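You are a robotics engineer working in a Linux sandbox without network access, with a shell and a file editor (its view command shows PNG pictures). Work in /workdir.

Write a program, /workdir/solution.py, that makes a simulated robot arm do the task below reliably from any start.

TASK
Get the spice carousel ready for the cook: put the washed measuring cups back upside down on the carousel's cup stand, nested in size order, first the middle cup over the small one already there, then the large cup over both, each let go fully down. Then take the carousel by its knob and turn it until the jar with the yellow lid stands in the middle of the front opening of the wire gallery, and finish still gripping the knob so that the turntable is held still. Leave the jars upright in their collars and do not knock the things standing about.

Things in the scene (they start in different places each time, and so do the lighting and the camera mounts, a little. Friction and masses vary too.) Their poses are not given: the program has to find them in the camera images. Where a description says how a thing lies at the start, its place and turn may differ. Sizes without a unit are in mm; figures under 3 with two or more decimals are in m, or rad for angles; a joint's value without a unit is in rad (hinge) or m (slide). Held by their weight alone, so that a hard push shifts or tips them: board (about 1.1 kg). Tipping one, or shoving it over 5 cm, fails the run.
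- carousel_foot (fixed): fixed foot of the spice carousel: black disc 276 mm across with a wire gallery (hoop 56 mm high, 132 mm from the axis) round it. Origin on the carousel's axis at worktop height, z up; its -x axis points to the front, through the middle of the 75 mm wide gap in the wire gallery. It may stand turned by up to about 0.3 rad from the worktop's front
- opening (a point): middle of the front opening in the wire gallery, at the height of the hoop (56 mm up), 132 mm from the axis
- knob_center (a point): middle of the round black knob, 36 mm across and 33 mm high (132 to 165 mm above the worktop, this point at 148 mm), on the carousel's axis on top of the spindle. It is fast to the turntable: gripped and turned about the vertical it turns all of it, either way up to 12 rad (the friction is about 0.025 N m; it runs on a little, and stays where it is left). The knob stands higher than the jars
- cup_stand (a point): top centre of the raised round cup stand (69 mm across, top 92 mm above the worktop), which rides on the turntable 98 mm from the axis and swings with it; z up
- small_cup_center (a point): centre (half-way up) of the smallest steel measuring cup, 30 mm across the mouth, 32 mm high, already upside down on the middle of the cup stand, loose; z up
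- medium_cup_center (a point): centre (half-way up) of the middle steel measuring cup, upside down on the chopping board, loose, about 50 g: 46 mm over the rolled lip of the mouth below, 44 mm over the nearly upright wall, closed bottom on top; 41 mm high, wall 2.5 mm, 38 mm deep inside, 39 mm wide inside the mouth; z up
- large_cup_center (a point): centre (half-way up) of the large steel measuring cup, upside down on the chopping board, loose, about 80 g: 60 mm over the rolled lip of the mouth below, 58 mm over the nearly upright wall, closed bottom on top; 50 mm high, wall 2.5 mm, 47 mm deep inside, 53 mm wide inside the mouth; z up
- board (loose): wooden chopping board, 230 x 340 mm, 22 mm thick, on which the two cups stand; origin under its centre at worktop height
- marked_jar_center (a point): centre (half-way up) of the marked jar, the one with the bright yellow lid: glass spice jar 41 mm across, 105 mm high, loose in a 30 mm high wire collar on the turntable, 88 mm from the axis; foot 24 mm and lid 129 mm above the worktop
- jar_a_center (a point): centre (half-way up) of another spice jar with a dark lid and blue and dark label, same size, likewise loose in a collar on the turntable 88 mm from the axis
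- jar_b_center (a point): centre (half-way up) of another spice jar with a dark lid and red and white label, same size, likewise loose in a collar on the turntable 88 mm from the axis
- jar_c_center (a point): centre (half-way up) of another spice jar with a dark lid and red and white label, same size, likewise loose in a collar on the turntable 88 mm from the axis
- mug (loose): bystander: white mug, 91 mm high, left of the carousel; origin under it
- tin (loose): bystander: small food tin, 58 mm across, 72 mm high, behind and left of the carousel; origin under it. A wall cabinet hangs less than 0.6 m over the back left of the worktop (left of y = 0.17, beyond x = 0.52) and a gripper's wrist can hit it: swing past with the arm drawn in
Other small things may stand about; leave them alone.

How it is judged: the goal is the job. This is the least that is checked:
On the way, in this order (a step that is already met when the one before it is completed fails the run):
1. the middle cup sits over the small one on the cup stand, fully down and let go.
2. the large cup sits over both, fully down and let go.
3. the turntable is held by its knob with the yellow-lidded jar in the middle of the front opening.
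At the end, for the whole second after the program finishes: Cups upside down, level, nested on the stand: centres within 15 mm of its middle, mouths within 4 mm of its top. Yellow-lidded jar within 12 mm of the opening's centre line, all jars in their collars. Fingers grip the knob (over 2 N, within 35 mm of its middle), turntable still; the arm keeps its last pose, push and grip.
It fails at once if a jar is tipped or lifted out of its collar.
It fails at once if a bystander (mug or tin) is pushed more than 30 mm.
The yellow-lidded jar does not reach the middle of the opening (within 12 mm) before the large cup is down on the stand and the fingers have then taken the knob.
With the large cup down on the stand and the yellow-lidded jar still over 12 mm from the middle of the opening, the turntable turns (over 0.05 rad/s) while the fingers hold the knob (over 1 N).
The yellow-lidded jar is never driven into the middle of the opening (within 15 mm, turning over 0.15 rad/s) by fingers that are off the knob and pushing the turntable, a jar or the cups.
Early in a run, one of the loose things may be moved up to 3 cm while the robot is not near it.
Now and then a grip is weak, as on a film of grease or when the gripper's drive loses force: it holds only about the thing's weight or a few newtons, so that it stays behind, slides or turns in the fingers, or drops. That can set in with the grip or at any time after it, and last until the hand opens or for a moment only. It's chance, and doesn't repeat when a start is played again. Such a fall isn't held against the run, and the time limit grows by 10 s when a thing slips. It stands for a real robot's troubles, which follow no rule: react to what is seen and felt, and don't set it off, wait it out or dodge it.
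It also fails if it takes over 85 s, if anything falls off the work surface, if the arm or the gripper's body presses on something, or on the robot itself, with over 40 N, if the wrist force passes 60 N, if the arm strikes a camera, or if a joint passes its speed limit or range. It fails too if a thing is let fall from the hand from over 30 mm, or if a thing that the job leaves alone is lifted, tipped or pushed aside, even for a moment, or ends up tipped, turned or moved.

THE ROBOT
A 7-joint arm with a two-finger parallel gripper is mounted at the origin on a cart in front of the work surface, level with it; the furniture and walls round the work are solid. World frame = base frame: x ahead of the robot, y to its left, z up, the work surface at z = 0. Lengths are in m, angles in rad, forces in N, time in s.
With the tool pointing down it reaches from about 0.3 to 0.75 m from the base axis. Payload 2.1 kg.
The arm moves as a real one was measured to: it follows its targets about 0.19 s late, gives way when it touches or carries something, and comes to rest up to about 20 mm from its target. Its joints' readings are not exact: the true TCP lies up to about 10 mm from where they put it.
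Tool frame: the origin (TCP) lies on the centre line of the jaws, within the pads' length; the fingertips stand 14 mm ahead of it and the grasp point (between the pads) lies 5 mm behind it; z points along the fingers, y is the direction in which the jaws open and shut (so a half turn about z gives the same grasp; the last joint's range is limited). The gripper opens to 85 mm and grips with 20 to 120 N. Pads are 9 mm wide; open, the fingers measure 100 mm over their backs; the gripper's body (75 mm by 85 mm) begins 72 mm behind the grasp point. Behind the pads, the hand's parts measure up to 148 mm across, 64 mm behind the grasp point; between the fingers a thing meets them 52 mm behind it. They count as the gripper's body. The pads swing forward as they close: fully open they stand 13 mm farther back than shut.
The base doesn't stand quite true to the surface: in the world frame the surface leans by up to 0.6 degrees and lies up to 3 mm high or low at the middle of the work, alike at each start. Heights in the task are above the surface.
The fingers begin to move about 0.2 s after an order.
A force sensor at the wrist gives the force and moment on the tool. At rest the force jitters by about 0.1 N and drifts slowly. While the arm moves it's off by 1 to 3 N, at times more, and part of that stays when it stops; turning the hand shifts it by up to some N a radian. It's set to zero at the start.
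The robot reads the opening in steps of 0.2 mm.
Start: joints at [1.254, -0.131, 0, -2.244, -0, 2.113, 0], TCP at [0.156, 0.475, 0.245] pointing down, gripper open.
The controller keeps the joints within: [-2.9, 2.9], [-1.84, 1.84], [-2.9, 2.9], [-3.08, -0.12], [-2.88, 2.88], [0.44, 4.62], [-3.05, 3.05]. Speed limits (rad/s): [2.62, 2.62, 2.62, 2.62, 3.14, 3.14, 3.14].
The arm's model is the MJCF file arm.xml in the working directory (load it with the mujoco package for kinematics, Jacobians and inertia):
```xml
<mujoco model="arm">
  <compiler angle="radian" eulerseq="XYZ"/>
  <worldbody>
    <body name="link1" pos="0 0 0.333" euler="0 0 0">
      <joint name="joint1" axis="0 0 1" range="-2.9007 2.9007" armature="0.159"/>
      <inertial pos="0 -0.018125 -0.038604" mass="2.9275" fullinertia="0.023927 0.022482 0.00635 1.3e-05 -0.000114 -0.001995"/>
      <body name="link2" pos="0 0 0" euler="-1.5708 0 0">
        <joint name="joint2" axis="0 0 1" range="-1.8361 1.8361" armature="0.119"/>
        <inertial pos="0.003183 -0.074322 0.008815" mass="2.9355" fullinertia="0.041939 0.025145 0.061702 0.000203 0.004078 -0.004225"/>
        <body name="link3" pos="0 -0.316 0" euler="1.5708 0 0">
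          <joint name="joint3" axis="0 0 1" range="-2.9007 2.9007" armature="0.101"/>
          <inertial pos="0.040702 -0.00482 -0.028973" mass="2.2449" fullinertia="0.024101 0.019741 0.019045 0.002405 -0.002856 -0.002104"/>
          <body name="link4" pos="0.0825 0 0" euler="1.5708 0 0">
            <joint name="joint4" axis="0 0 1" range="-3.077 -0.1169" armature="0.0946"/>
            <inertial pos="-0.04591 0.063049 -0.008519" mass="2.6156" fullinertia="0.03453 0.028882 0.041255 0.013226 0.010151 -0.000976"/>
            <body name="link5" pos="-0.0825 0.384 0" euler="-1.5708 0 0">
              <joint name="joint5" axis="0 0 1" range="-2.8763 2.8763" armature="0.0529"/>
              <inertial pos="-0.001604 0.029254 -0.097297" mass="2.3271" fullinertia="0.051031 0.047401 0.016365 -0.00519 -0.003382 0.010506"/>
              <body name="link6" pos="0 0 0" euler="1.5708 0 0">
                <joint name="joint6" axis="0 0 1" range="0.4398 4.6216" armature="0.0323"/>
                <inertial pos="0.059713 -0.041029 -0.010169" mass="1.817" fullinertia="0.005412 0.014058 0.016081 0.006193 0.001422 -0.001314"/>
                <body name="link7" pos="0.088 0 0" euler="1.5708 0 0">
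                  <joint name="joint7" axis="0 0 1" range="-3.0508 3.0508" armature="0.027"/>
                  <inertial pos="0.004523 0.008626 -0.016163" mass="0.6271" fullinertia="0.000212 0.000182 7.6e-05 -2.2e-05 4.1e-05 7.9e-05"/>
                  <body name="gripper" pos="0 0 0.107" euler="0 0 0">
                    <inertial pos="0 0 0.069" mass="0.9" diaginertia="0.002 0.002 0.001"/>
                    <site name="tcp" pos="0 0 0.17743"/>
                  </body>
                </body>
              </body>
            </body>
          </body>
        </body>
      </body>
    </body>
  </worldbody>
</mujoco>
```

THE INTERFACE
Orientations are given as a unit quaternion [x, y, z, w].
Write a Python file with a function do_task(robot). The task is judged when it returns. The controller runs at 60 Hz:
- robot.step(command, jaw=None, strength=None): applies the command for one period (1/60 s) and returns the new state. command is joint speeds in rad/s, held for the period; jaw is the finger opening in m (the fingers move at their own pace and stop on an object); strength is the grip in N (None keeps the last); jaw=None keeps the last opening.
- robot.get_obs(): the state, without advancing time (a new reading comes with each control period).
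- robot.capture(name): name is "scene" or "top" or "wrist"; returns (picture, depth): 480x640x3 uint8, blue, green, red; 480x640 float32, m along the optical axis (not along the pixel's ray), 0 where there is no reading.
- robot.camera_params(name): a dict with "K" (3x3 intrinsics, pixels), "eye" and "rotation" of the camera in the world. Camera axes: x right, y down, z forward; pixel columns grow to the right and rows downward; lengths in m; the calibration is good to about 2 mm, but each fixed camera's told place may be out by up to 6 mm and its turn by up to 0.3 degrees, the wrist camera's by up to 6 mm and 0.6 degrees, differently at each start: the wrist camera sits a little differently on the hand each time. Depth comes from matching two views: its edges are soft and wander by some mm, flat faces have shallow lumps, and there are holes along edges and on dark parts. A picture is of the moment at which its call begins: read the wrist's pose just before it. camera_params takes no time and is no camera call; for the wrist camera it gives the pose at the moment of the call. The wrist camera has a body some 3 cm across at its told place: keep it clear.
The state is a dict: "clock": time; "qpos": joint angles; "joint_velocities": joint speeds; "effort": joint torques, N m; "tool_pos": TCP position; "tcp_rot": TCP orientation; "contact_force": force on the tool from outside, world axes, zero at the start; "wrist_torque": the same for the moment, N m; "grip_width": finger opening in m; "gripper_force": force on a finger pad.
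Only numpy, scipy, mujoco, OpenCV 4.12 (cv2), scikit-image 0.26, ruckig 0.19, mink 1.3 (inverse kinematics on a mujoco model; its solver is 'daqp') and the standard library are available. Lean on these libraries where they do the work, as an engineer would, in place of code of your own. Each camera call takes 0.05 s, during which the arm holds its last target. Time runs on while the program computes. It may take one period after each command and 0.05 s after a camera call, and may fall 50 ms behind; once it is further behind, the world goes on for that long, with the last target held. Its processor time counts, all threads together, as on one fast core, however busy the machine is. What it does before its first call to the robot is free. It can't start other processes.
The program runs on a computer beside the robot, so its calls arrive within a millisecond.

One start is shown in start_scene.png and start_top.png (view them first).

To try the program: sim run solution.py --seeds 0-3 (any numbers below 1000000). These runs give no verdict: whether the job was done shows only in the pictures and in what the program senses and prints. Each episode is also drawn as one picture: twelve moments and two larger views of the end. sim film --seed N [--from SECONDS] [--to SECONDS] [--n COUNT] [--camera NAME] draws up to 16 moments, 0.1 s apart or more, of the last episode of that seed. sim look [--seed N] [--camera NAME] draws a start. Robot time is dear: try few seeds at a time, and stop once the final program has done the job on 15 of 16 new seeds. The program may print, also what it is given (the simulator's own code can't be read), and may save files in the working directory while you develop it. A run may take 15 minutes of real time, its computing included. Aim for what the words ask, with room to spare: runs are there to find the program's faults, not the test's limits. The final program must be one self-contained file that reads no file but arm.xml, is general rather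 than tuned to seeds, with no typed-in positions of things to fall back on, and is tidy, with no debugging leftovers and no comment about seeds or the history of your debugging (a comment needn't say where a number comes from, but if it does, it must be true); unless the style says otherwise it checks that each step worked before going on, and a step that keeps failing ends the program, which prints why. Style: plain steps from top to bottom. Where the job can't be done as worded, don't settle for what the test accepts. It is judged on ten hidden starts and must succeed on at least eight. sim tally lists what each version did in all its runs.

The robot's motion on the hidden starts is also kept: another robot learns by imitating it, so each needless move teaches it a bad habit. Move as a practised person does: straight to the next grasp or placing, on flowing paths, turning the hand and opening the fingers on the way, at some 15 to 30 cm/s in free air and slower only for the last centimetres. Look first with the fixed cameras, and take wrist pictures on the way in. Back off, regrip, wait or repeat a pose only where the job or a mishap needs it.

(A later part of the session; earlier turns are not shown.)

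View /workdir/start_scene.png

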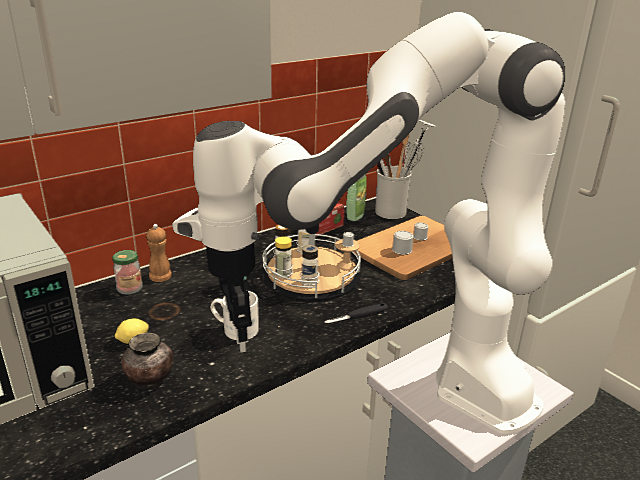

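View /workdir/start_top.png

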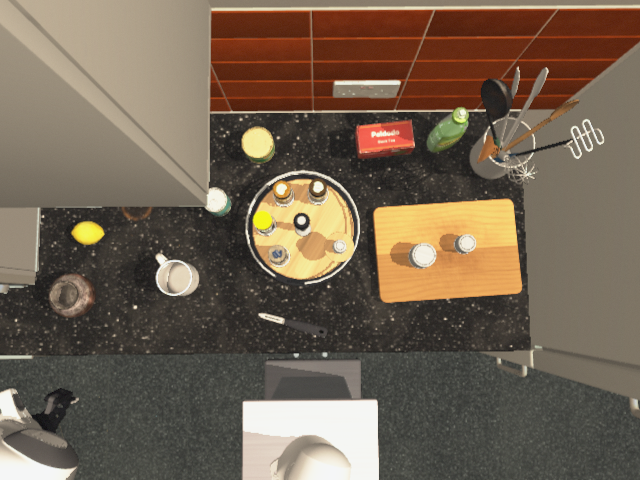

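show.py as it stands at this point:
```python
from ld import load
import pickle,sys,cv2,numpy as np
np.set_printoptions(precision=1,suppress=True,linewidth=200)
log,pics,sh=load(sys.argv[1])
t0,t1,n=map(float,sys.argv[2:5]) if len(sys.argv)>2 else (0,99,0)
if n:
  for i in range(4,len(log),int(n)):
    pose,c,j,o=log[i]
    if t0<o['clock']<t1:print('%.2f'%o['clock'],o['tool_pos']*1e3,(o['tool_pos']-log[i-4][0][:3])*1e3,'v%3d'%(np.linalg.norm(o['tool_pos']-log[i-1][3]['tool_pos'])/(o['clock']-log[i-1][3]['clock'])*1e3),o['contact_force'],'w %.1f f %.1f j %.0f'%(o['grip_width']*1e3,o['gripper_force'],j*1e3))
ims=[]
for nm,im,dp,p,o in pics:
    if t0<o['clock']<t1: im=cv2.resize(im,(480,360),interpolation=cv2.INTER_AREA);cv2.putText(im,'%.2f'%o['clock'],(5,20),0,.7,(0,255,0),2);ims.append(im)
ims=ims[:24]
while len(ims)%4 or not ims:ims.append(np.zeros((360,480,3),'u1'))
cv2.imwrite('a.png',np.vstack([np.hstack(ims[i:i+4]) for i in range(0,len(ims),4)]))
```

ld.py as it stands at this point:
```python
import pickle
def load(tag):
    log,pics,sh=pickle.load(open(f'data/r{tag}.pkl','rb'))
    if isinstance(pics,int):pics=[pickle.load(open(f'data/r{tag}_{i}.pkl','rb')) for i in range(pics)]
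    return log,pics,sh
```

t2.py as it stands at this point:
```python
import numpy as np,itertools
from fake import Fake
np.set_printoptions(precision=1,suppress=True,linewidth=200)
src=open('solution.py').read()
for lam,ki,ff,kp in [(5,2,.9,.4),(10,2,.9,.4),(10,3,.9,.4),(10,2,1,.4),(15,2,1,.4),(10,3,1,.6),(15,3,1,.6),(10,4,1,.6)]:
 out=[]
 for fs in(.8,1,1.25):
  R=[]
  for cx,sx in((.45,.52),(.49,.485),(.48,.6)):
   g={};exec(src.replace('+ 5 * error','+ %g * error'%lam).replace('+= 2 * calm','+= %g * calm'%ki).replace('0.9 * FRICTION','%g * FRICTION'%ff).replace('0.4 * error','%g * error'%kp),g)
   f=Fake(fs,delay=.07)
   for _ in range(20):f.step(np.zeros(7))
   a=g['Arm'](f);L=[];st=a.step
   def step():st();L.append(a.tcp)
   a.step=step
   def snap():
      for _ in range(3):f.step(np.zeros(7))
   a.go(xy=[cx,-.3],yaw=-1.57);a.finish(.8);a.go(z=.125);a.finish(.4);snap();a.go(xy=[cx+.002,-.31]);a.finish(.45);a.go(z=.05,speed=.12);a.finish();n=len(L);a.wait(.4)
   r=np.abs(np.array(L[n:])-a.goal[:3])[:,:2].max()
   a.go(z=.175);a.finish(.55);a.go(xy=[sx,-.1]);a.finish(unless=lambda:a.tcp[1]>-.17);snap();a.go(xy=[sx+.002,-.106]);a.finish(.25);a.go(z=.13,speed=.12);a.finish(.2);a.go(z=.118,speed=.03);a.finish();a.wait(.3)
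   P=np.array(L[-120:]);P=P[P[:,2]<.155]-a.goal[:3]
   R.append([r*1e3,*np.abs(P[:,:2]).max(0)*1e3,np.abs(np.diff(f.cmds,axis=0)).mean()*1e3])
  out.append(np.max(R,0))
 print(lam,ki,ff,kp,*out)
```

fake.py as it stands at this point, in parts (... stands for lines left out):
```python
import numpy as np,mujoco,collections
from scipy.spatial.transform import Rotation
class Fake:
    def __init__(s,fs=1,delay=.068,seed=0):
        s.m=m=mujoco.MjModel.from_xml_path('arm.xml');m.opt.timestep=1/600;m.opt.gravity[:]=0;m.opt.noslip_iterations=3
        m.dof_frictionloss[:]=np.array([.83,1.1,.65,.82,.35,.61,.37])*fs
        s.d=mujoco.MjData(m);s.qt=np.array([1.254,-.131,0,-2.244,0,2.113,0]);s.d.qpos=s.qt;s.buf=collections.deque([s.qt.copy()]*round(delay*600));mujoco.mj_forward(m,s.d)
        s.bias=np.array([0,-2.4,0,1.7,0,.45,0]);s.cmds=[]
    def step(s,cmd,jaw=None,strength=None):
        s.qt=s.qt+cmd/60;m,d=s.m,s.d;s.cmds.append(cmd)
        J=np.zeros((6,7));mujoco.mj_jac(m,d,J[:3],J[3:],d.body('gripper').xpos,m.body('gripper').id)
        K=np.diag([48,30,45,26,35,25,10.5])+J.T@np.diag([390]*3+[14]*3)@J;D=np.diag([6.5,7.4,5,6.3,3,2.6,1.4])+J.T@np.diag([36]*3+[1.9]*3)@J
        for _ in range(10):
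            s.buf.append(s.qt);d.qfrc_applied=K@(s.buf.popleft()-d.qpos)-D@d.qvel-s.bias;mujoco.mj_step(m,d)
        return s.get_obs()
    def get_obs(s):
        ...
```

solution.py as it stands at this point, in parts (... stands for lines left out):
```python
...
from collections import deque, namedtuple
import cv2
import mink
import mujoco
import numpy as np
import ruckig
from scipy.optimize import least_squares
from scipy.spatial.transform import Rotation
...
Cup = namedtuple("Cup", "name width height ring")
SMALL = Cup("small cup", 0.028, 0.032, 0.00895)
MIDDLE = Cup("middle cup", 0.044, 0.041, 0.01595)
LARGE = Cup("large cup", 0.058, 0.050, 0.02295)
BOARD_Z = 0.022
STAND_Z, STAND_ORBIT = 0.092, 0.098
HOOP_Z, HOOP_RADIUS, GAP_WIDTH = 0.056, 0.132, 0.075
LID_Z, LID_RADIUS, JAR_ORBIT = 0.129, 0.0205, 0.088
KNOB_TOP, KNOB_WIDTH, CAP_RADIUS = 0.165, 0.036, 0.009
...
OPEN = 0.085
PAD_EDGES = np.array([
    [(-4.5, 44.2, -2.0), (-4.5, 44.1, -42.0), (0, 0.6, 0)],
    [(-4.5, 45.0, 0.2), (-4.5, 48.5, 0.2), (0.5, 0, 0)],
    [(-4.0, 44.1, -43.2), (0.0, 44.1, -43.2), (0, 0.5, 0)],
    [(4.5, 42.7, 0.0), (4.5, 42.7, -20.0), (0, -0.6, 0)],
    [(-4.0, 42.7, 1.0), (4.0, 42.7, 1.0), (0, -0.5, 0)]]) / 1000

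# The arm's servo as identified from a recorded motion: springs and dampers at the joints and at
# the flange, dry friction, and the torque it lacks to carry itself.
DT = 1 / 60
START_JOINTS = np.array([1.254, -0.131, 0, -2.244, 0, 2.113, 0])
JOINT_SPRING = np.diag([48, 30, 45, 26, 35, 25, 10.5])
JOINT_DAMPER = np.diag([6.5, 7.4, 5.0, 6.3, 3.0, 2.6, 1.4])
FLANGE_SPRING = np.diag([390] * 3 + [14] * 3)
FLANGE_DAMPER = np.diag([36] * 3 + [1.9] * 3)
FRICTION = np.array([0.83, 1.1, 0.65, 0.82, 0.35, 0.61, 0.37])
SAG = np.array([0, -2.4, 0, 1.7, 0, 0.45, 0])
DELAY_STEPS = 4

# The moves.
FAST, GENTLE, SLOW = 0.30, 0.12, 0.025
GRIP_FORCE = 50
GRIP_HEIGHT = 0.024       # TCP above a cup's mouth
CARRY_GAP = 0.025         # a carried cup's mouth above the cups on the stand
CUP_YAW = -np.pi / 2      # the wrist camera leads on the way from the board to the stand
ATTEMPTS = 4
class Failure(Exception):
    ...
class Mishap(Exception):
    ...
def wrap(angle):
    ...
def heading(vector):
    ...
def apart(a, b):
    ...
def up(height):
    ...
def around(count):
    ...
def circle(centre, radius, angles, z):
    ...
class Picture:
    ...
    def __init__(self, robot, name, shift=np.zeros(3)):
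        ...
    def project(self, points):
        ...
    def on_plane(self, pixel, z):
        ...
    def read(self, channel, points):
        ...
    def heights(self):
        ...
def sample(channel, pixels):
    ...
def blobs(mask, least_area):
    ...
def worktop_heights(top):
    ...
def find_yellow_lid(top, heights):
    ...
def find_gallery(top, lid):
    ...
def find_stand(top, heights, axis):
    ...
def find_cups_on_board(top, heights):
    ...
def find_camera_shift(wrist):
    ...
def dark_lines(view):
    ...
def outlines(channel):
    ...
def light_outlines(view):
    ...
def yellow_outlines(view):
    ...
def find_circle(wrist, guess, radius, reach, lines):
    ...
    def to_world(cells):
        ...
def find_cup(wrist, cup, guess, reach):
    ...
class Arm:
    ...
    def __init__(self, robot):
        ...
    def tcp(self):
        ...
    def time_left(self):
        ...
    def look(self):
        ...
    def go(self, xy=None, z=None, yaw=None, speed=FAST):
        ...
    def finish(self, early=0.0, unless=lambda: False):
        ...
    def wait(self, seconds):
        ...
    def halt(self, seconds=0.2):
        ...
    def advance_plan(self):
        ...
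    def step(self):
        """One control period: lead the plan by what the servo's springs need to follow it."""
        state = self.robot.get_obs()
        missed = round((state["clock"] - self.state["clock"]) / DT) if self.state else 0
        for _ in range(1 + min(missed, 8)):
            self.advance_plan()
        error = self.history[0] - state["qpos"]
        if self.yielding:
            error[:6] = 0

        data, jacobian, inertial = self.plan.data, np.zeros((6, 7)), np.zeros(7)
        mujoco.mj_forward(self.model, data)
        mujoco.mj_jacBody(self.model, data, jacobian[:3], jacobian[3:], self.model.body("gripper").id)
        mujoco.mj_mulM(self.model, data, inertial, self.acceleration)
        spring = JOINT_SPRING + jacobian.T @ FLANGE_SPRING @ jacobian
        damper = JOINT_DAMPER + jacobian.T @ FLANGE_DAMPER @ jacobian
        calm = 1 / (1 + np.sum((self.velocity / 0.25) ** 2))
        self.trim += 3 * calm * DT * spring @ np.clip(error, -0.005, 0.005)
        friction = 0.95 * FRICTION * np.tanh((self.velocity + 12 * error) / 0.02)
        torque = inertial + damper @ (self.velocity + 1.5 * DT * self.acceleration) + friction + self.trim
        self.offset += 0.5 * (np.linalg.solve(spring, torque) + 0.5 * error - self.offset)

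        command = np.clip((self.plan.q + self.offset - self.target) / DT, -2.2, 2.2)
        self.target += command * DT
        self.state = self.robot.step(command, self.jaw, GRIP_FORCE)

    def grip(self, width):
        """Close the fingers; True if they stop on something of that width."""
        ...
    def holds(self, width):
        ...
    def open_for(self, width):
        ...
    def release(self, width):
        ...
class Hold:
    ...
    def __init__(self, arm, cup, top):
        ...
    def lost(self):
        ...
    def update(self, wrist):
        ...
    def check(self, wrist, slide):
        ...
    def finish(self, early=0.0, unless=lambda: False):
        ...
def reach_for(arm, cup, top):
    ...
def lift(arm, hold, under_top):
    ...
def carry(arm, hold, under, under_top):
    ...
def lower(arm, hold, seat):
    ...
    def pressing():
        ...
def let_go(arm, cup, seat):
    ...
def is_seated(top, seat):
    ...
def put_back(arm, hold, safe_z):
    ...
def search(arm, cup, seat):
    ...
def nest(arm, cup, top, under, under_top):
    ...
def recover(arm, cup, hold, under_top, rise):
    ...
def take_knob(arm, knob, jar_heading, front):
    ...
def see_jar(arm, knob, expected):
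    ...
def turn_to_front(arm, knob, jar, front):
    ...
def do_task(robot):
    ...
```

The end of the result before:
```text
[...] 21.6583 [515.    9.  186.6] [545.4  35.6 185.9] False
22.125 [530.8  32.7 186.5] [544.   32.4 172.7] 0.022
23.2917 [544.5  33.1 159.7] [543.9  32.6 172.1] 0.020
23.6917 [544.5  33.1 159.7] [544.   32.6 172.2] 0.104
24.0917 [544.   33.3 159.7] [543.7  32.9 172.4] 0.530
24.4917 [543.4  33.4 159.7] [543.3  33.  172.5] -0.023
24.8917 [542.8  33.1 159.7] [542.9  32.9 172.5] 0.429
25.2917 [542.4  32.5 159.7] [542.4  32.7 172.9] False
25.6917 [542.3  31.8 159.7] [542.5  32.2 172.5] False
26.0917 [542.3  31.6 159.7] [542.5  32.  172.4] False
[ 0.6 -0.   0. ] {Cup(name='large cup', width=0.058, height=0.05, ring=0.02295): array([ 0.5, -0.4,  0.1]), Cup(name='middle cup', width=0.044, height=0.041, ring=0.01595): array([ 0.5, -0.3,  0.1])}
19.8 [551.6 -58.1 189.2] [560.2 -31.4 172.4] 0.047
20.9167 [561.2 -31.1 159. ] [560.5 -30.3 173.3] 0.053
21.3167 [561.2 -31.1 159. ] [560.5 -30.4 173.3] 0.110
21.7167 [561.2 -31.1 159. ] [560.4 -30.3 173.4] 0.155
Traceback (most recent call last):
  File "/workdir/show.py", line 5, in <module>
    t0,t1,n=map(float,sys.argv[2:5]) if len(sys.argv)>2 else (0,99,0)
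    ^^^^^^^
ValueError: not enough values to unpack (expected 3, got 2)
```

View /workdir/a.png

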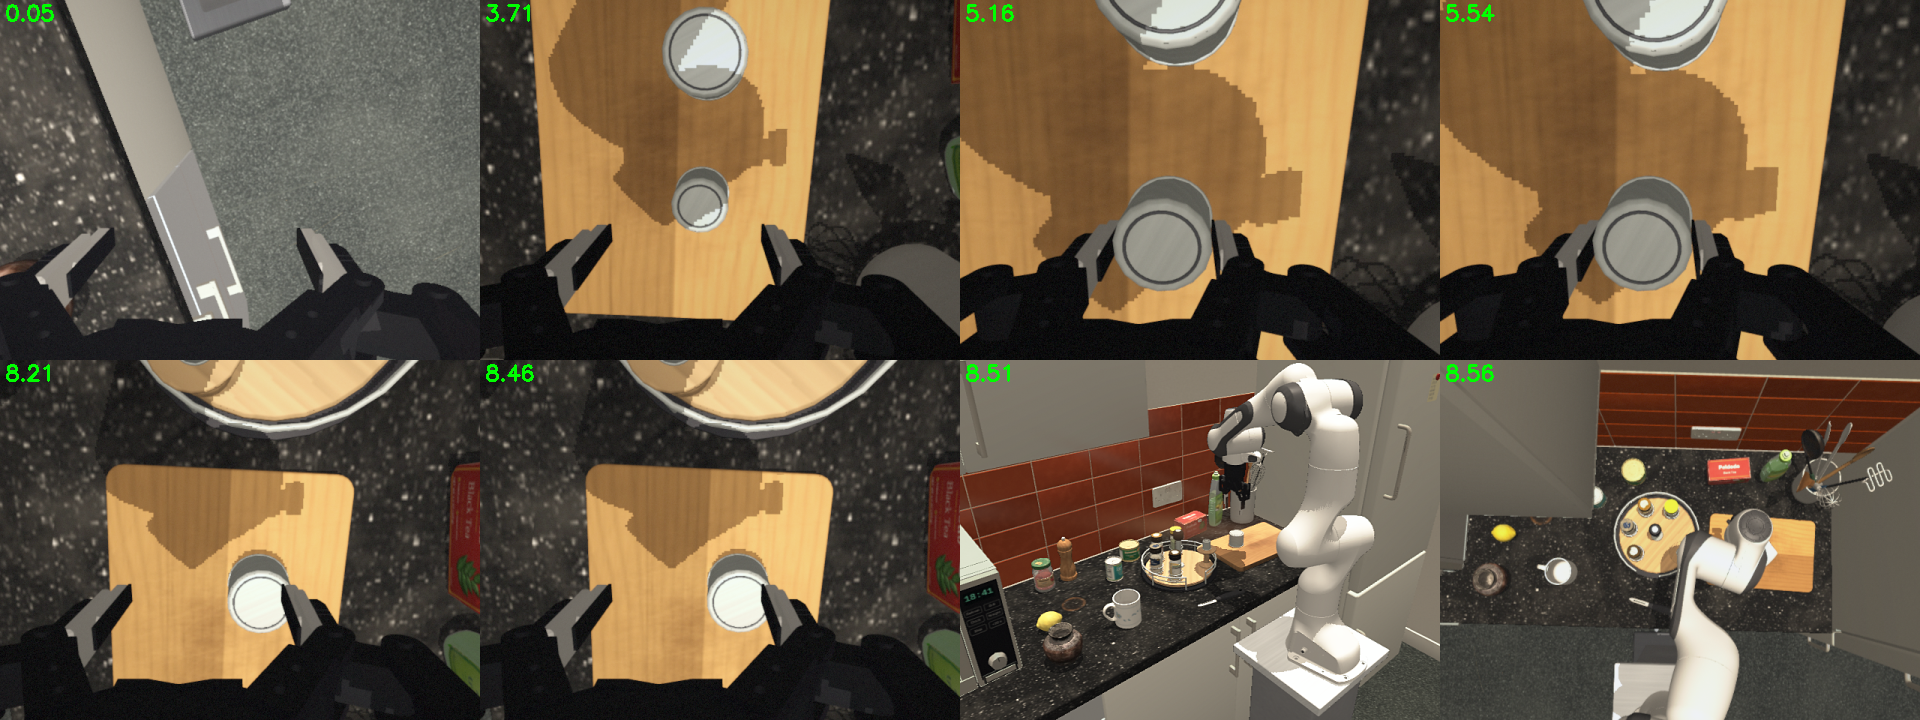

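```bash
cd /workdir; python show.py 79658 8 23.5 0; cp a.png c.png; python show.py 96805 10.8 12.4 3;  python show.py 96805 17.3 18.6 3
```

View /workdir/c.png

```text
10.85 [ 538.6 -128.3  164.8] [-0.1 -0.3  0.2] v101 [ 3.8 -0.3  0.1] w 42.2 f 52.2 j 0
10.90 [ 538.8 -128.3  158.9] [ 0.1 -0.4 -0.5] v124 [ 4.2  0.3 -0.4] w 42.2 f 52.2 j 0
10.95 [ 538.7 -128.3  152.2] [ 0.  -0.3 -1.5] v135 [ 5.6  1.3 -2.3] w 42.2 f 52.2 j 0
11.00 [ 538.4 -128.2  145.4] [-0.2 -0.2 -2.5] v133 [ 4.6  1.4 -2.4] w 42.2 f 52.2 j 0
11.05 [ 538.1 -128.1  139.2] [-0.5 -0.2 -3.4] v119 [ 4.  -0.2 -1.6] w 42.2 f 52.2 j 0
11.10 [ 537.9 -128.   134. ] [-0.7 -0.1 -3.9] v 95 [ 4.   0.3 -0.4] w 42.2 f 52.2 j 0
11.15 [ 537.9 -128.   130.3] [-0.7 -0.1 -4. ] v 63 [ 4.6 -0.8 -0.8] w 42.2 f 52.2 j 0
11.20 [ 538.1 -128.1  128.3] [-0.6 -0.1 -3.5] v 26 [ 4.2 -0.1 -1.5] w 42.2 f 52.2 j 0
11.25 [ 538.3 -128.1  128. ] [-0.4 -0.2 -2.2] v  2 [ 4.3 -0.3 -0.9] w 42.2 f 52.2 j 0
11.30 [ 538.5 -128.2  128.2] [-0.1 -0.2 -0.7] v  4 [ 4.5 -0.5 -0.3] w 42.2 f 52.2 j 0
11.35 [ 538.7 -128.2  128.2] [ 0.  -0.3  0.7] v  2 [ 4.3 -0.4 -0.1] w 42.2 f 52.2 j 0
11.40 [ 538.9 -128.2  128. ] [ 0.2 -0.3  1.7] v  6 [ 4.3 -0.2 -0. ] w 42.2 f 52.2 j 0
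11.45 [ 538.9 -128.2  127.3] [ 0.2 -0.3  2.3] v 17 [ 4.6 -0.2 -0.6] w 42.2 f 52.2 j 0
11.50 [ 538.7 -128.2  126.1] [ 0.1 -0.2  2.3] v 29 [ 4.3 -0.5 -0. ] w 42.2 f 52.2 j 0
11.55 [ 538.5 -128.1  124.3] [-0.1 -0.2  1.7] v 38 [ 4.2  0.7 -0.3] w 42.2 f 52.2 j 0
11.60 [ 538.3 -128.   122.2] [-0.4 -0.1  0.9] v 41 [ 4.7 -0.5 -0.1] w 42.2 f 52.2 j 0
11.65 [ 539.1 -128.2  121.8] [ 0.5 -0.3  1.3] v 28 [ 4.8 -0.7  0.6] w 42.2 f 52.3 j 0
11.70 [ 539.4 -128.2  121.8] [ 0.7 -0.3  1.5] v  2 [ 5.2 -0.4  1.2] w 42.2 f 52.4 j 72
11.75 [ 539.4 -128.2  121.8] [ 0.7 -0.3  1.5] v  0 [ 4.1 -0.2  1.2] w 42.2 f 52.4 j 72
11.80 [ 539.4 -128.2  121.8] [ 0.7 -0.3  1.5] v  0 [ 4.4 -0.1  1. ] w 42.2 f 52.4 j 72
11.85 [ 539.4 -128.2  121.8] [ 0.7 -0.3  1.5] v  0 [ 4.2 -0.4  0.9] w 42.2 f 52.4 j 72
11.90 [ 539.3 -128.2  121.8] [ 0.7 -0.3  1.5] v  2 [ 4.1 -0.3 -0.4] w 45.9 f 0.0 j 72
11.95 [ 539.3 -128.2  121.8] [ 0.7 -0.3  1.5] v  0 [ 4.6 -0.2  0.4] w 53.1 f 0.0 j 72
12.00 [ 539.3 -128.2  121.8] [ 0.7 -0.3  1.5] v  0 [ 4.3 -0.4  0.1] w 60.6 f 0.0 j 72
12.05 [ 539.3 -128.2  121.7] [ 0.7 -0.3  1.4] v  1 [ 4.4 -0.3  0. ] w 68.2 f 0.0 j 72
12.10 [ 539.2 -128.2  121.7] [ 0.5 -0.2  0.9] v  6 [ 4.6 -0.4 -0.2] w 71.9 f 0.0 j 72
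12.15 [ 538.9 -128.1  121.7] [ 0.2 -0.2 -0.3] v  7 [ 4.9 -0.3 -0.3] w 72.1 f 0.0 j 72
12.20 [ 538.5 -128.   122.5] [-0.1 -0.1 -1.7] v 27 [ 5.1 -1.1 -0.7] w 72.1 f 0.0 j 72
12.25 [ 538.3 -128.   125.1] [-0.4 -0.  -2.9] v 65 [ 4.3 -0.8 -1.2] w 72.1 f 0.0 j 72
12.35 [ 538.4 -128.   136.3] [-0.3 -0.   3.2] v137 [ 5.8 -0.3 -0.9] w 72.1 f 0.0 j 72
17.35 [ 536.7 -130.4  178.8] [-0.5 -1.   1.7] v 71 [ 4.5 -0.5  1.2] w 56.6 f 55.2 j 0
17.40 [ 536.8 -130.4  173.9] [-0.4 -1.   1.7] v109 [ 4.9 -0.8  2. ] w 56.6 f 55.2 j 0
17.45 [ 536.6 -130.2  167.5] [-0.6 -0.8  0.8] v135 [ 5.6 -0.2  0.3] w 56.6 f 55.2 j 0
17.50 [ 536.3 -130.   160.3] [-1.  -0.6 -0.5] v147 [ 5.4  0.6 -0.2] w 56.6 f 55.2 j 0
17.55 [ 536.  -129.8  153. ] [-1.3 -0.3 -1.8] v145 [ 5.2  0.8 -1.7] w 56.6 f 55.2 j 0
17.60 [ 535.8 -129.6  146. ] [-1.4 -0.2 -2.9] v135 [ 4.  -1.1 -3.1] w 56.6 f 55.2 j 0
17.65 [ 535.8 -129.6  139.8] [-1.4 -0.1 -3.5] v117 [ 2.6 -0.3 -2.6] w 56.6 f 55.2 j 0
17.70 [ 536.  -129.6  134.7] [-1.2 -0.2 -3.8] v 92 [ 2.8 -0.7 -1.9] w 56.6 f 55.2 j 0
17.75 [ 536.4 -129.7  131.2] [-0.8 -0.3 -3.6] v 59 [ 4.  -1.  -1.1] w 56.6 f 55.2 j 0
17.80 [ 536.8 -129.8  129.4] [-0.4 -0.4 -3.1] v 25 [ 4.6 -0.3 -1.7] w 56.6 f 55.2 j 0
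17.85 [ 537.1 -129.9  129.1] [-0.2 -0.4 -1.9] v  1 [ 4.3 -0.1 -1.4] w 56.6 f 55.2 j 0
17.90 [ 537.2 -129.9  129.3] [-0.1 -0.5 -0.5] v  1 [ 4.4 -0.3 -0.8] w 56.6 f 55.2 j 0
17.95 [ 537.2 -129.9  129.2] [-0.  -0.5  0.7] v  2 [ 4.5 -0.5 -0.8] w 56.6 f 55.2 j 0
18.00 [ 537.3 -129.9  128.9] [ 0.  -0.5  1.7] v  8 [ 4.7 -0.3 -0.6] w 56.6 f 55.2 j 0
18.05 [ 537.2 -129.9  128.2] [-0.  -0.5  2.2] v 18 [ 4.8 -0.4 -0.5] w 56.6 f 55.2 j 0
18.10 [ 537.1 -129.9  126.9] [-0.1 -0.4  2.1] v 29 [ 4.2 -0.4 -0.4] w 56.6 f 55.2 j 0
18.15 [ 536.9 -129.8  125.2] [-0.4 -0.4  1.7] v 36 [ 4.6 -0.4 -1. ] w 56.6 f 55.2 j 0
18.20 [ 536.7 -129.8  123.2] [-0.5 -0.4  1. ] v 39 [ 4.6 -1.2 -1.1] w 56.6 f 55.2 j 0
18.25 [ 537.6 -130.   122.7] [ 0.4 -0.6  1.4] v 33 [ 4.8 -1.   0.8] w 56.6 f 55.3 j 0
18.30 [ 537.9 -130.   122.7] [ 0.7 -0.5  1.9] v  3 [ 4.8 -0.4  0.2] w 56.6 f 55.3 j 85
18.35 [ 537.9 -130.   122.7] [ 0.7 -0.5  1.9] v  0 [ 4.5 -0.3  0.3] w 56.6 f 55.3 j 85
18.40 [ 537.9 -130.   122.7] [ 0.7 -0.5  1.9] v  0 [ 4.4 -0.5  0.3] w 56.6 f 55.3 j 85
18.45 [ 537.9 -130.   122.7] [ 0.7 -0.5  1.9] v  0 [ 4.2 -0.4  0.4] w 56.6 f 55.3 j 85
18.50 [ 537.9 -130.   122.7] [ 0.7 -0.5  1.9] v  1 [ 4.2 -0.5 -0.4] w 60.3 f 0.0 j 85
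18.55 [ 537.9 -130.   122.7] [ 0.7 -0.5  1.9] v  0 [ 4.4 -0.4  0.3] w 67.5 f 0.0 j 85
```

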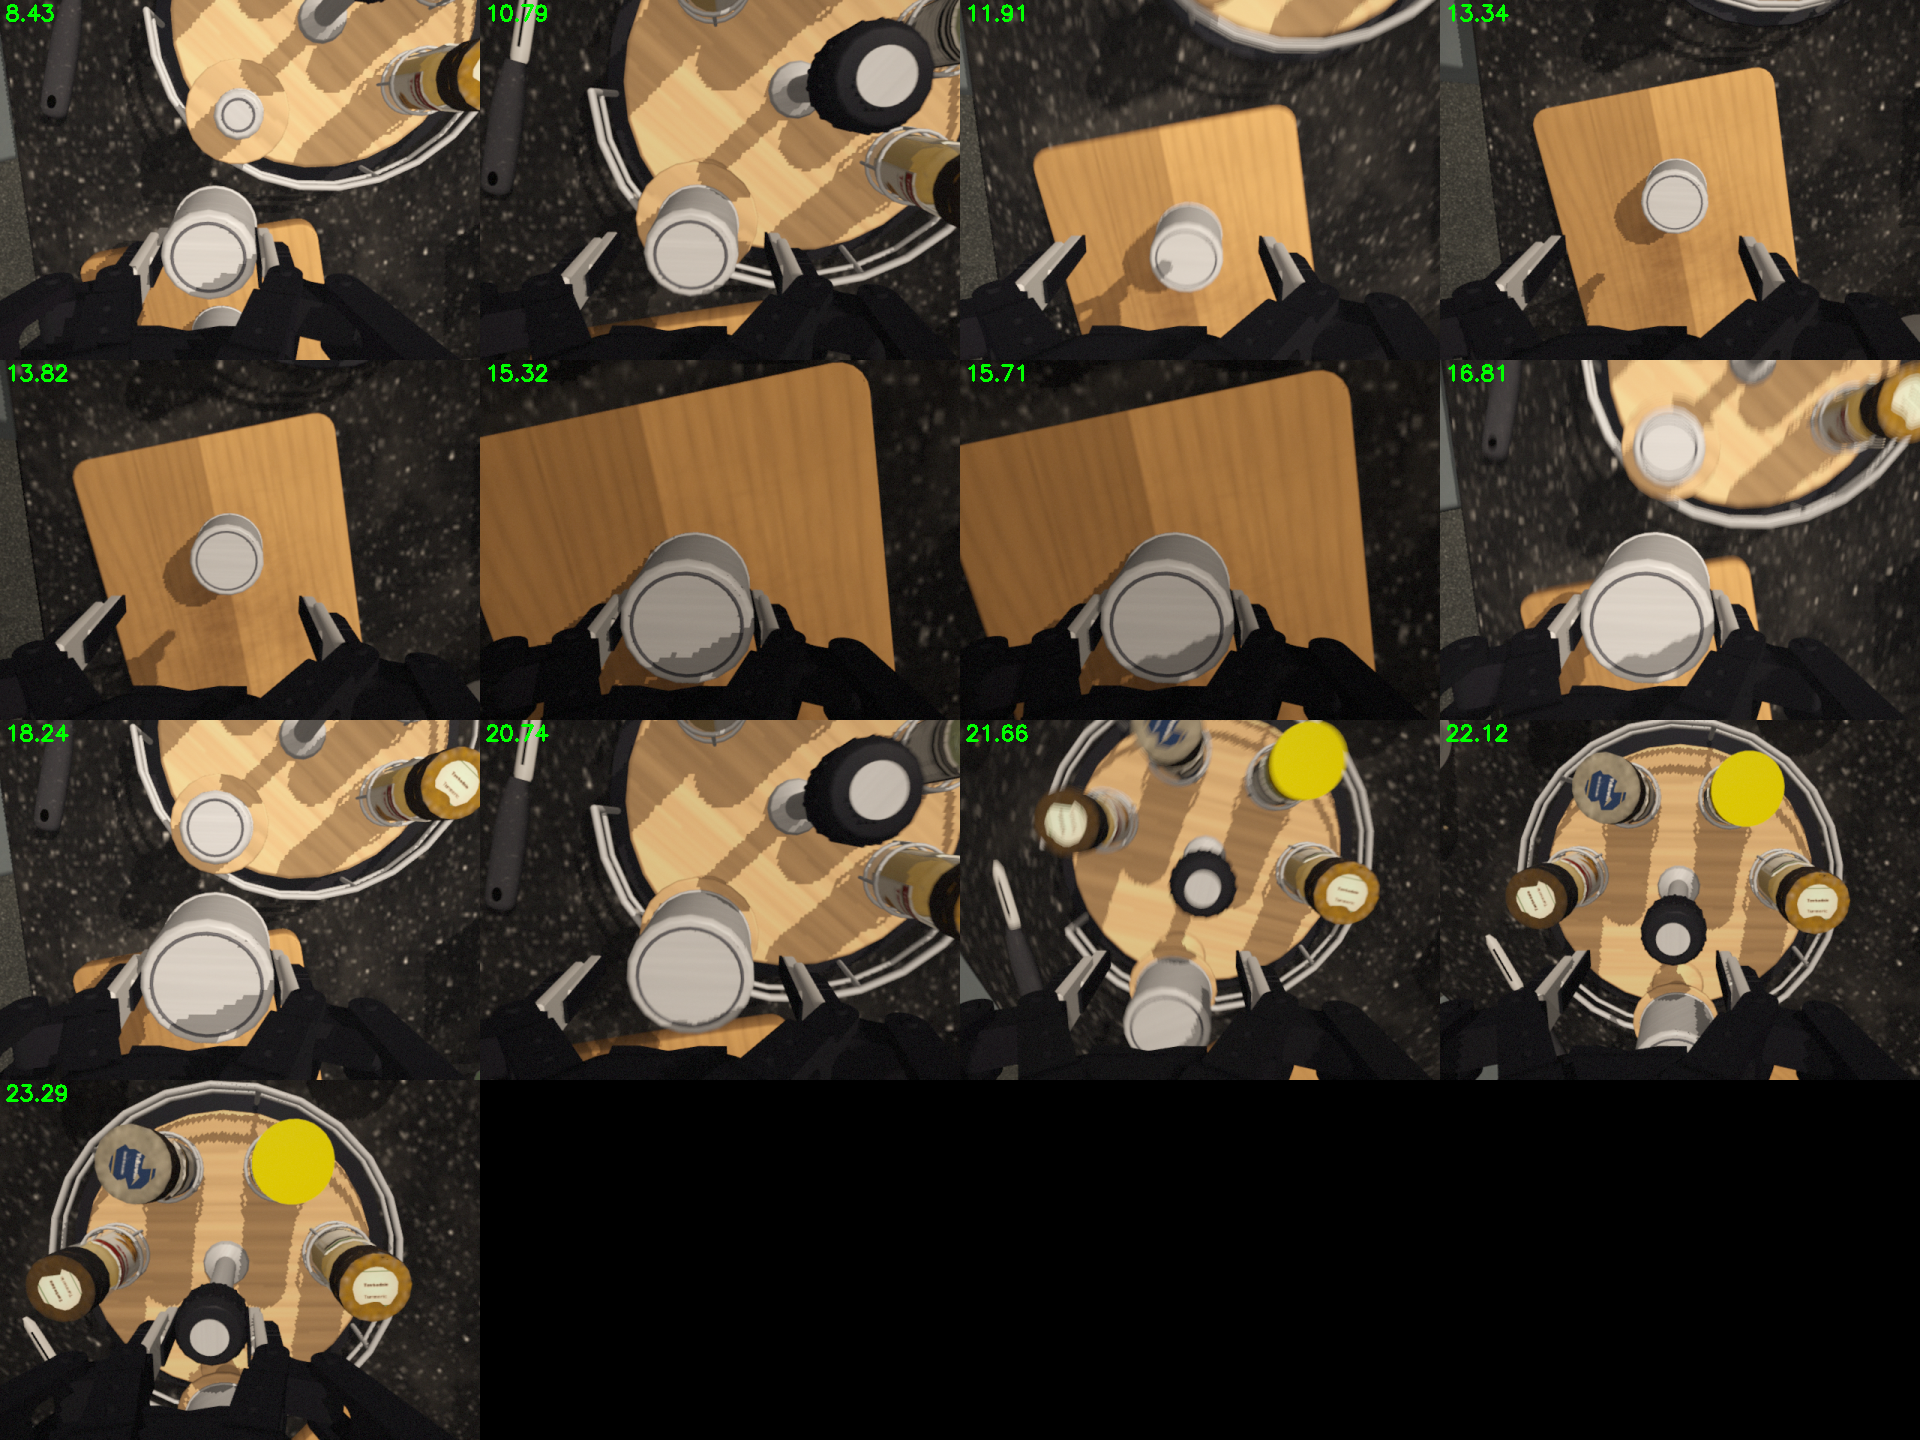

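```bash
cd /workdir; cat > id2.py <<'E'
import numpy as np,mujoco
from ld import load
from scipy.signal import savgol_filter,lfilter
np.set_printoptions(precision=2,suppress=True,linewidth=220)
m=mujoco.MjModel.from_xml_path('arm.xml');d=mujoco.MjData(m)
D=[]
for tag in '96805 79658 30291 29642 28400 69384'.split():
    log,_,_=load(tag)
    t=np.array([l[3]['clock'] for l in log]);qt=np.array([1.254,-.131,0,-2.244,0,2.113,0])+np.cumsum([l[1] for l in log],0)/60
    q,v,e=[np.array([l[3][k] for l in log]) for k in('qpos','joint_velocities','effort')]
    free=np.array([l[3]['gripper_force']==0 or l[3]['tool_pos'][2]>.13 and l[3]['grip_width']>.04 for l in log])
    G=[];JJ=[];JR=[];MM=[]
    for a,b in zip(q,v):
        d.qpos=a;d.qvel=b;mujoco.mj_forward(m,d);G.append(d.qfrc_bias.copy())
        jp=np.zeros((3,7));jr=jp.copy();mujoco.mj_jac(m,d,jp,jr,d.body('gripper').xpos,m.body('gripper').id);JJ.append(jp.T@jp);JR.append(jr.T@jr)
        M=np.zeros((7,7))
        for i in range(7): mujoco.mj_mulM(m,d,M[i],np.eye(7)[i])
        MM.append(M)
    D.append((t,qt,q,v,e-np.array(G),np.array(JJ),np.array(JR),np.array(MM),free,np.array(G)))
for tau in(0,.01,.02,.03,.04,.05):
 best=(9,)
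 for delay in np.arange(0,.1,.005):
  A=[];B=[]
  for t,qt,q,v,e,JJ,JR,MM,free,G in D[:3]:
    tf=np.arange(0,t[-1],.001);z=qt[np.clip(np.searchsorted(t-1/60,tf)-1,0,None)]
    if tau:a=np.exp(-.001/tau);z=lfilter([1-a],[1,-a],z-z[0],axis=0)+z[0]
    er=np.stack([np.interp(t-delay,tf,z[:,j]) for j in range(7)],1)-q
    I=np.eye(7);mv=lambda M,x:np.einsum('nij,nj->ni',M,x)[...,None]
    A.append(np.concatenate([er[:,:,None]*I,-v[:,:,None]*I,mv(JJ,er),mv(JR,er),-mv(JJ,v),-mv(JR,v)],2).reshape(-1,18));B.append(e.ravel())
  A=np.vstack(A);B=np.hstack(B);x=np.linalg.lstsq(A,B,rcond=None)[0];r=np.std(A@x-B)
  if r<best[0]:best=(r,delay,x)
 print(tau,'%.3f %.3f'%best[:2],best[2])
for j in(0,1,2,3,5,6):
  A=[];B=[]
  for t,qt,q,v,e,JJ,JR,MM,free,G in D:
    acc=np.gradient(savgol_filter(v,5,2,axis=0),t,axis=0);Ma=np.einsum('nij,nj->ni',MM,acc);k=(abs(v[:,j])>.03)&free;s=np.sign(v[:,j])
    A.append(np.c_[np.ones(len(t)),s,v[:,j],Ma[:,j],(G[:,j]-[0,-30,0,22,0,2.3,0][j])/10,s*(G[:,j]-[0,-30,0,22,0,2.3,0][j])/10][k]);B.append(e[k,j])
  A=np.vstack(A);B=np.hstack(B)
  if len(B)>20:x=np.linalg.lstsq(A,B,rcond=None)[0];print(j,len(B),x,np.std(A@x-B).round(2))
E
python id2.py
```

```text
0 0.148 0.070 [ 37.77  36.09  59.8   25.33  36.02  25.72  10.84   5.2    8.72  -3.19   6.19  -0.12   2.58   1.38 405.65  13.71  34.54   1.74]
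0.01 0.152 0.065 [ 37.85  36.2   60.31  25.44  36.01  25.86  10.88   5.21   8.73   2.42   6.21  -0.16   2.59   1.39 406.1   13.67  34.49   1.73]
0.02 0.163 0.060 [ 39.57  37.52  59.81  25.83  35.24  26.55  11.25   5.25   8.87   9.58   6.24   0.04   2.6    1.39 410.48  13.1   33.66   1.6 ]
0.03 0.172 0.050 [ 39.28  37.91  60.27  26.08  35.28  26.71  11.12   5.17   8.9    9.4    6.25   0.03   2.58   1.36 410.29  13.06  33.06   1.58]
0.04 0.182 0.045 [ 40.26  39.12  60.04  26.48  34.75  27.27  11.31   5.12   8.99  11.8    6.24   0.22   2.55   1.33 412.75  12.63  31.78   1.46]
0.05 0.191 0.035 [ 38.81  39.02  60.97  26.67  35.22  27.13  10.92   4.96   8.93   9.55   6.22   0.11   2.5    1.27 409.6   12.87  31.01   1.49]
0 3043 [ 0.02  0.89 -0.02  0.95  3.03 -2.07] 0.23
1 4321 [-2.53  1.09  0.22  0.92  0.33 -0.26] 0.3
3 3684 [1.72 0.8  0.01 0.99 1.72 0.22] 0.2
5 3515 [ 0.48  0.65 -0.13  0.94 -6.43 -2.63] 0.05
6 2996 [  0.     0.37   0.05   1.51 111.52 -99.67] 0.04
```

```bash
cd /workdir; sed -i 's/\[48,30,45,26,35,25,10.5\]/[38,36,60,25.5,36,25.7,10.8]/; s/\[6.5,7.4,5,6.3,3,2.6,1.4\]/[5.2,8.7,5,6.2,3,2.6,1.4]/; s/\[390\]\*3+\[14\]/[405]*3+[13.7]/; s/\[36\]\*3+\[1.9\]/[34.5]*3+[1.75]/; s/\[.83,1.1,.65,.82,.35,.61,.37\]/[.89,1.1,.65,.8,.35,.64,.37]/; s/0,-2.4,0,1.7,0,.45/0,-2.5,0,1.7,0,.47/' fake.py
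python - <<'E'
s=open('solution.py').read()
s=s.replace("[48, 30, 45, 26, 35, 25, 10.5]","[38, 36, 60, 25.5, 36, 25.7, 10.8]").replace("[6.5, 7.4, 5.0, 6.3, 3.0, 2.6, 1.4]","[5.2, 8.7, 5.0, 6.2, 3.0, 2.6, 1.4]").replace("[390] * 3 + [14] * 3","[405] * 3 + [13.7] * 3").replace("[36] * 3 + [1.9] * 3","[34.5] * 3 + [1.75] * 3").replace("[0.83, 1.1, 0.65, 0.82, 0.35, 0.61, 0.37]","[0.89, 1.1, 0.65, 0.8, 0.35, 0.64, 0.37]").replace("0, -2.4, 0, 1.7, 0, 0.45","0, -2.5, 0, 1.7, 0, 0.47")
open('solution.py','w').write(s)
E
cat > t2.py <<'E'
import numpy as np,itertools
from fake import Fake
np.set_printoptions(precision=1,suppress=True,linewidth=200)
src=open('solution.py').read()
for back,lead,ds,lam,ki,kp,jk in [(0,1.5,4,12,3,.5,3),(0,1.5,5,12,3,.5,3),(2,-.5,6,12,3,.5,3),(2,-.5,7,12,3,.5,3),(2,0,6,12,3,.5,3),(2,0,7,12,3,.5,3),(1,.5,5,12,3,.5,3),(1,.5,6,12,3,.5,3),(2,-.5,6,8,2,.3,3),(2,-.5,7,8,2,.3,3)]:
 out=[]
 for fs in(.85,1,1.15):
  R=[]
  for cx,sx in((.45,.52),(.48,.6)):
   g={};exec(src.replace('+ 12 * error','+ %g * error'%lam).replace('+= 3 * calm','+= %g * calm'%ki).replace('0.5 * error','%g * error'%kp).replace('1.5 * DT * self.acc','%g * DT * self.acc'%lead).replace('DELAY_STEPS = 4','DELAY_STEPS = %d'%ds).replace('(self.plan.q + self.offset','(self.history[%d] + self.offset'%(-1-back)),g)
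   f=Fake(fs,delay=.07)
   for _ in range(20):f.step(np.zeros(7))
   a=g['Arm'](f);L=[];st=a.step
   def step():st();L.append(a.tcp)
   a.step=step
   def snap():
      for _ in range(3):f.step(np.zeros(7))
   a.go(xy=[cx,-.3],yaw=-1.57);a.finish(.8);a.go(z=.125);a.finish(.3);snap();a.go(xy=[cx+.002,-.31]);a.finish(.45);a.go(z=.05,speed=.12);a.finish();n=len(L);a.wait(.4)
   r=np.abs(np.array(L[n:])-a.goal[:3])[:,:2].max()
   a.go(z=.175);a.finish(.55);a.go(xy=[sx,-.155]);a.finish(.33);a.go(xy=[sx,-.1],speed=.08);a.wait(.25);snap();a.go(xy=[sx+.002,-.106]);a.finish(.25);n=len(L);a.go(z=.126,speed=.12);a.finish(.2);a.go(z=.1195,speed=.015);a.finish();a.wait(.3)
   P=np.array(L[n:]);v=-np.diff(P[:,2])*60;k=P[1:,2]<.1225;w=(P[1:,2]<.14)&(P[1:,2]>.121);P=P[P[:,2]<.155]-a.goal[:3]
   R.append([r*1e3,*np.abs(P[:,:2]).max(0)*1e3,v[k].max()*1e3,-v[w].min()*1e3,np.abs(np.diff(f.cmds,axis=0)).mean()*1e3])
  out.append(np.max(R,0))
 print(back,lead,ds,lam,ki,kp,*out)
E
python t2.py
```

```text
0 1.5 4 12 3 0.5 [ 0.7  0.5  0.6 27.7  4.5 17.8] [ 0.7  0.6  0.3 28.7  0.9 16. ] [ 0.9  1.   0.9 29.5  1.5 15.7]
0 1.5 5 12 3 0.5 [ 0.5  0.7  0.5 29.2  0.3 16.6] [ 0.5  0.8  0.3 31.1  1.6 15. ] [ 0.5  1.   0.2 31.2  1.4 14.7]
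2 -0.5 6 12 3 0.5 [ 0.5  0.4  0.3 21.5 -3.3 15.7] [ 0.4  0.5  0.3 17.3 -6.  14.5] [ 0.3  0.8  0.4 15.7 -9.  14. ]
2 -0.5 7 12 3 0.5 [  0.4   0.6   0.7  18.5 -12.8  14.8] [  0.3   0.5   0.6  17.5 -14.1  13.5] [  0.2   0.9   0.5  17.  -13.   12.9]
2 0 6 12 3 0.5 [  0.5   0.4   0.2  18.4 -11.1  15.4] [  0.4   0.4   0.2  16.6 -13.4  14.2] [  0.2   0.8   0.3  17.2 -14.1  13.7]
2 0 7 12 3 0.5 [  0.5   0.7   0.8  23.  -16.5  14.4] [  0.3   0.6   0.7  22.4 -18.8  13.5] [  0.2   0.9   0.6  21.  -16.1  12.8]
1 0.5 5 12 3 0.5 [ 0.4  0.5  0.2 27.7 -0.  16.8] [ 0.7  0.5  0.6 27.2 -0.3 15.3] [ 0.6  0.9  0.7 25.  -2.7 14.7]
1 0.5 6 12 3 0.5 [ 0.3  0.6  0.4 28.6 -1.7 15.5] [ 0.3  0.6  0.4 25.  -6.5 14.1] [ 0.2  1.   0.4 23.6 -8.8 13.6]
2 -0.5 6 8 2 0.3 [ 0.5  0.4  0.5 17.1 -6.8 14.7] [ 0.4  0.4  0.4 15.3 -9.4 13.9] [  0.2   0.9   0.4  15.6 -10.9  13.4]
2 -0.5 7 8 2 0.3 [  0.5   0.4   0.5  17.2 -11.3  14.3] [  0.5   0.5   0.6  16.4 -13.8  13.5] [  0.4   1.    0.6  16.5 -14.7  13. ]
```

```bash
cd /workdir; python show.py 41731 10.7 14 3 | cut -c1-120 | awk 'NR%2==0'; python show.py 11418 4.6 5.1 1 | cut -c1-120
```

```text
10.80 [ 487.5 -370.9   53. ] [ 1.6 -0.4  1.5] v 38 [ 5.2 10.6  0.3] w 57.5 f 53.4 j 0
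10.95 [ 487.3 -370.7   53.1] [ 1.4 -0.2  1.5] v  8 [ 5.  10.7 -0.9] w 57.5 f 53.5 j 0
11.05 [ 486.9 -370.5   53.1] [ 1.   0.1 -0.7] v 10 [ 5.3 10.7 -1.8] w 57.5 f 53.5 j 0
11.15 [ 486.2 -369.9   57.2] [ 0.3  0.7 -3.7] v 74 [ 5.  11.5 -2.6] w 57.5 f 53.5 j 0
11.30 [ 485.6 -369.4   80.1] [-0.3  1.1  5.2] v207 [ 5.6 11.6 -0. ] w 57.5 f 53.5 j 0
11.40 [ 485.7 -369.5  103.4] [-0.2  1.  -2.9] v251 [ 5.6  9.9 -1.7] w 57.5 f 53.5 j 0
11.50 [ 485.9 -369.7  129.7] [-0.   0.9 -0.2] v262 [ 6.9 10.2 -0.6] w 57.5 f 53.5 j 0
11.60 [ 485.8 -369.6  154. ] [-0.2  0.1  1.8] v222 [ 6.2 11.1  1.6] w 57.5 f 53.5 j 0
11.70 [ 485.5 -367.   172.1] [-1.5 -1.4  1.8] v155 [4.6 8.8 0.6] w 57.5 f 53.5 j 0
11.80 [ 487.5 -357.8  182.3] [-1.9 -2.4  0.6] v148 [4.7 7.9 1.5] w 57.5 f 53.5 j 0
11.90 [ 491.7 -339.5  185.1] [-1.7 -1.2 -1.6] v226 [4.1 8.6 1. ] w 57.5 f 53.5 j 0
12.00 [ 497.7 -313.7  184.4] [-1.1  1.1 -3.3] v286 [ 5.8 11.7 -0.8] w 57.5 f 53.5 j 0
12.10 [ 505.4 -284.2  184.2] [ 0.1  2.8 -3.6] v309 [ 6.7 12.9 -1.8] w 57.5 f 53.5 j 0
12.20 [ 512.6 -254.5  185.3] [ 0.6  3.3 -2.5] v299 [ 3.7 11.  -0.6] w 57.5 f 53.5 j 0
12.30 [ 519.  -226.2  186.5] [ 0.2  2.4 -1.2] v285 [ 4.6 11.3  0.4] w 57.5 f 53.5 j 0
12.40 [ 525.2 -198.3  187.1] [-0.5  1.1 -0.7] v286 [ 6.2  8.6 -0.7] w 57.5 f 53.5 j 0
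12.50 [ 531.6 -169.7  186.9] [-0.8  0.4 -0.8] v296 [ 5.7 10.4 -0.2] w 55.9 f 68.5 j 0
12.65 [ 541.6 -126.3  186.3] [ 2.5 14.9 -1.4] v284 [ 4.4 11.5 -1.1] w 57.3 f 26.0 j 0
12.75 [ 546.7 -102.2  186.2] [-1.3  0.8 -0.9] v220 [ 5.2 12.  -0.5] w 57.3 f 25.8 j 0
12.85 [550.7 -84.7 184.7] [-1.4  0.8 -0.6] v149 [ 6.1 10.4 -0.4] w 57.3 f 25.8 j 0
12.95 [552.9 -74.  183.5] [-1.8  0.3 -1.2] v 82 [ 5.3 11.6 -1.2] w 57.3 f 25.8 j 0
13.05 [553.9 -69.5 183.2] [-2.  -0.4 -1. ] v 22 [ 5.7 10.8 -1. ] w 57.3 f 25.8 j 0
13.15 [554.5 -69.2 180.9] [-1.7 -1.2  0.2] v 42 [ 5.8 10.6  0.4] w 57.3 f 25.8 j 0
13.25 [555.6 -69.3 172.8] [-0.6 -1.4  0.6] v109 [ 5.5 11.1 -0.3] w 57.3 f 25.8 j 0
13.35 [555.6 -69.3 159.5] [-0.6 -1.4 -1.2] v141 [ 4.9 10.9 -1.8] w 57.3 f 25.8 j 0
13.45 [555.3 -69.2 145.8] [-0.9 -1.3 -2.9] v130 [ 4.5 10.3 -0.6] w 57.3 f 25.8 j 0
13.55 [555.3 -69.2 134.1] [-0.8 -1.3 -3.2] v105 [ 6.3  9.5 -1.6] w 57.3 f 25.8 j 0
13.65 [555.7 -69.2 125.2] [-0.5 -1.3 -2.5] v 75 [ 5.3 10.8 -1.2] w 57.3 f 25.8 j 0
13.75 [556.5 -69.2 121.5] [ 0.4 -1.3 -0.5] v 15 [ 4.7 11.1  1.6] w 57.3 f 25.5 j 0
13.85 [557.  -69.1 121.6] [ 0.9 -1.2  1.7] v  1 [ 5.  10.8 -0.7] w 57.3 f 25.1 j 0
13.95 [556.9 -69.  121.5] [ 0.8 -1.1  1.8] v  1 [ 5.1 11.1 -0.4] w 57.3 f 25.1 j 85
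4.62 [ 451.2 -269.5   49.8] [ 1.2 -1.8 -0.2] v  6 [ -4.2 -14.7  13.6] w 43.7 f 12.0 j 0
4.63 [ 451.4 -269.6   50.3] [ 1.4 -1.9  0.3] v 31 [  0.4 -15.4   0.6] w 42.2 f 52.6 j 0
4.65 [ 451.6 -269.7   50.9] [ 1.6 -2.   0.9] v 38 [ -0.2 -15.5   0.1] w 42.2 f 52.2 j 0
4.67 [ 451.7 -269.8   51.3] [ 1.7 -2.   1.3] v 25 [ -0.3 -16.1  -0.1] w 42.2 f 52.2 j 0
4.68 [ 451.7 -269.8   51.6] [ 1.7 -2.   1.5] v 16 [ -0.7 -16.1   0.6] w 42.2 f 52.2 j 0
4.70 [ 451.8 -269.8   51.7] [ 1.7 -2.   1.7] v  7 [ -0.5 -15.5   0.2] w 42.2 f 52.2 j 0
4.72 [ 451.7 -269.7   51.7] [ 1.7 -2.   1.7] v  3 [ -0.5 -15.4   0.1] w 42.2 f 52.2 j 0
4.73 [ 451.6 -269.7   51.6] [ 1.6 -1.9  1.6] v  7 [  0.1 -15.8  -0. ] w 42.2 f 52.2 j 0
4.75 [ 451.5 -269.6   51.5] [ 1.5 -1.8  1.5] v 12 [ -0.3 -16.   -0.1] w 42.2 f 52.2 j 0
4.77 [ 451.3 -269.4   51.3] [ 1.2 -1.7  1.3] v 18 [ -1.  -16.   -0.2] w 42.2 f 52.2 j 0
4.78 [ 451.1 -269.3   51.2] [ 1.  -1.5  1.2] v 18 [ -0.6 -15.7  -0.7] w 42.2 f 52.2 j 0
4.80 [ 450.8 -269.1   51. ] [ 0.8 -1.4  1. ] v 19 [ -0.5 -15.6  -1. ] w 42.2 f 52.2 j 0
4.82 [ 450.6 -269.    50.8] [ 0.5 -1.2  0.7] v 20 [ -0.7 -15.3  -1. ] w 42.2 f 51.3 j 0
4.83 [ 450.3 -268.8   50.7] [ 0.3 -1.1  0.5] v 18 [ -0.6 -15.5   0.8] w 42.2 f 51.6 j 0
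4.85 [ 450.2 -268.8   50.6] [ 0.2 -1.   0.3] v  8 [ -0.2 -15.7   2.2] w 42.2 f 51.7 j 0
4.87 [ 450.3 -268.8   50.7] [ 0.3 -1.1  0.1] v  5 [ -0.2 -15.7   0.5] w 42.2 f 51.4 j 0
4.88 [ 450.3 -268.8   50.7] [ 0.2 -1.  -0.1] v  5 [ -0.4 -15.6  -0.3] w 43.2 f 26.5 j 0
4.90 [ 450.2 -268.7   50.8] [ 0.1 -1.  -0.4] v  8 [ -0.1 -15.6  -0.6] w 43.3 f 17.0 j 0
4.92 [ 450.  -268.6   50.9] [-0.  -0.9 -0.8] v 11 [ -0.2 -15.3  -0.8] w 43.3 f 17.0 j 0
4.93 [ 449.9 -268.5   51.1] [-0.2 -0.8 -1.2] v 16 [  0.  -14.9  -1. ] w 43.3 f 17.0 j 0
4.95 [ 449.7 -268.4   51.5] [-0.3 -0.7 -1.7] v 21 [ -0.2 -15.2  -1.3] w 43.5 f 14.8 j 0
4.97 [ 449.6 -268.3   51.9] [-0.5 -0.6 -2.1] v 29 [ -0.2 -15.4  -1.2] w 43.5 f 13.9 j 0
4.98 [ 449.4 -268.3   52.5] [-0.6 -0.5 -2.6] v 38 [  0.2 -15.4  -1.2] w 43.5 f 13.9 j 0
5.00 [ 449.3 -268.2   53.3] [-0.7 -0.4 -3. ] v 49 [  0.1 -15.8  -1.6] w 43.5 f 13.7 j 0
5.02 [ 449.2 -268.1   54.3] [-0.8 -0.3 -3.5] v 61 [  0.1 -16.   -2. ] w 43.5 f 13.4 j 0
5.03 [ 449.1 -268.    55.6] [-0.9 -0.3 -3.9] v 74 [ -0.1 -15.7  -2.5] w 43.5 f 13.4 j 0
5.05 [ 449.  -267.9   57.1] [-1.  -0.2 -4.3] v 88 [ -0.6 -15.8  -2.3] w 43.5 f 13.4 j 0
5.07 [ 448.9 -267.9   58.8] [-1.1 -0.1 -4.6] v103 [ -0.2 -16.2  -3.5] w 43.5 f 13.3 j 0
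5.08 [ 448.8 -267.8   60.8] [-1.2 -0.1 -4.8] v119 [ -0.5 -15.6  -3.4] w 43.5 f 13.3 j 0
```

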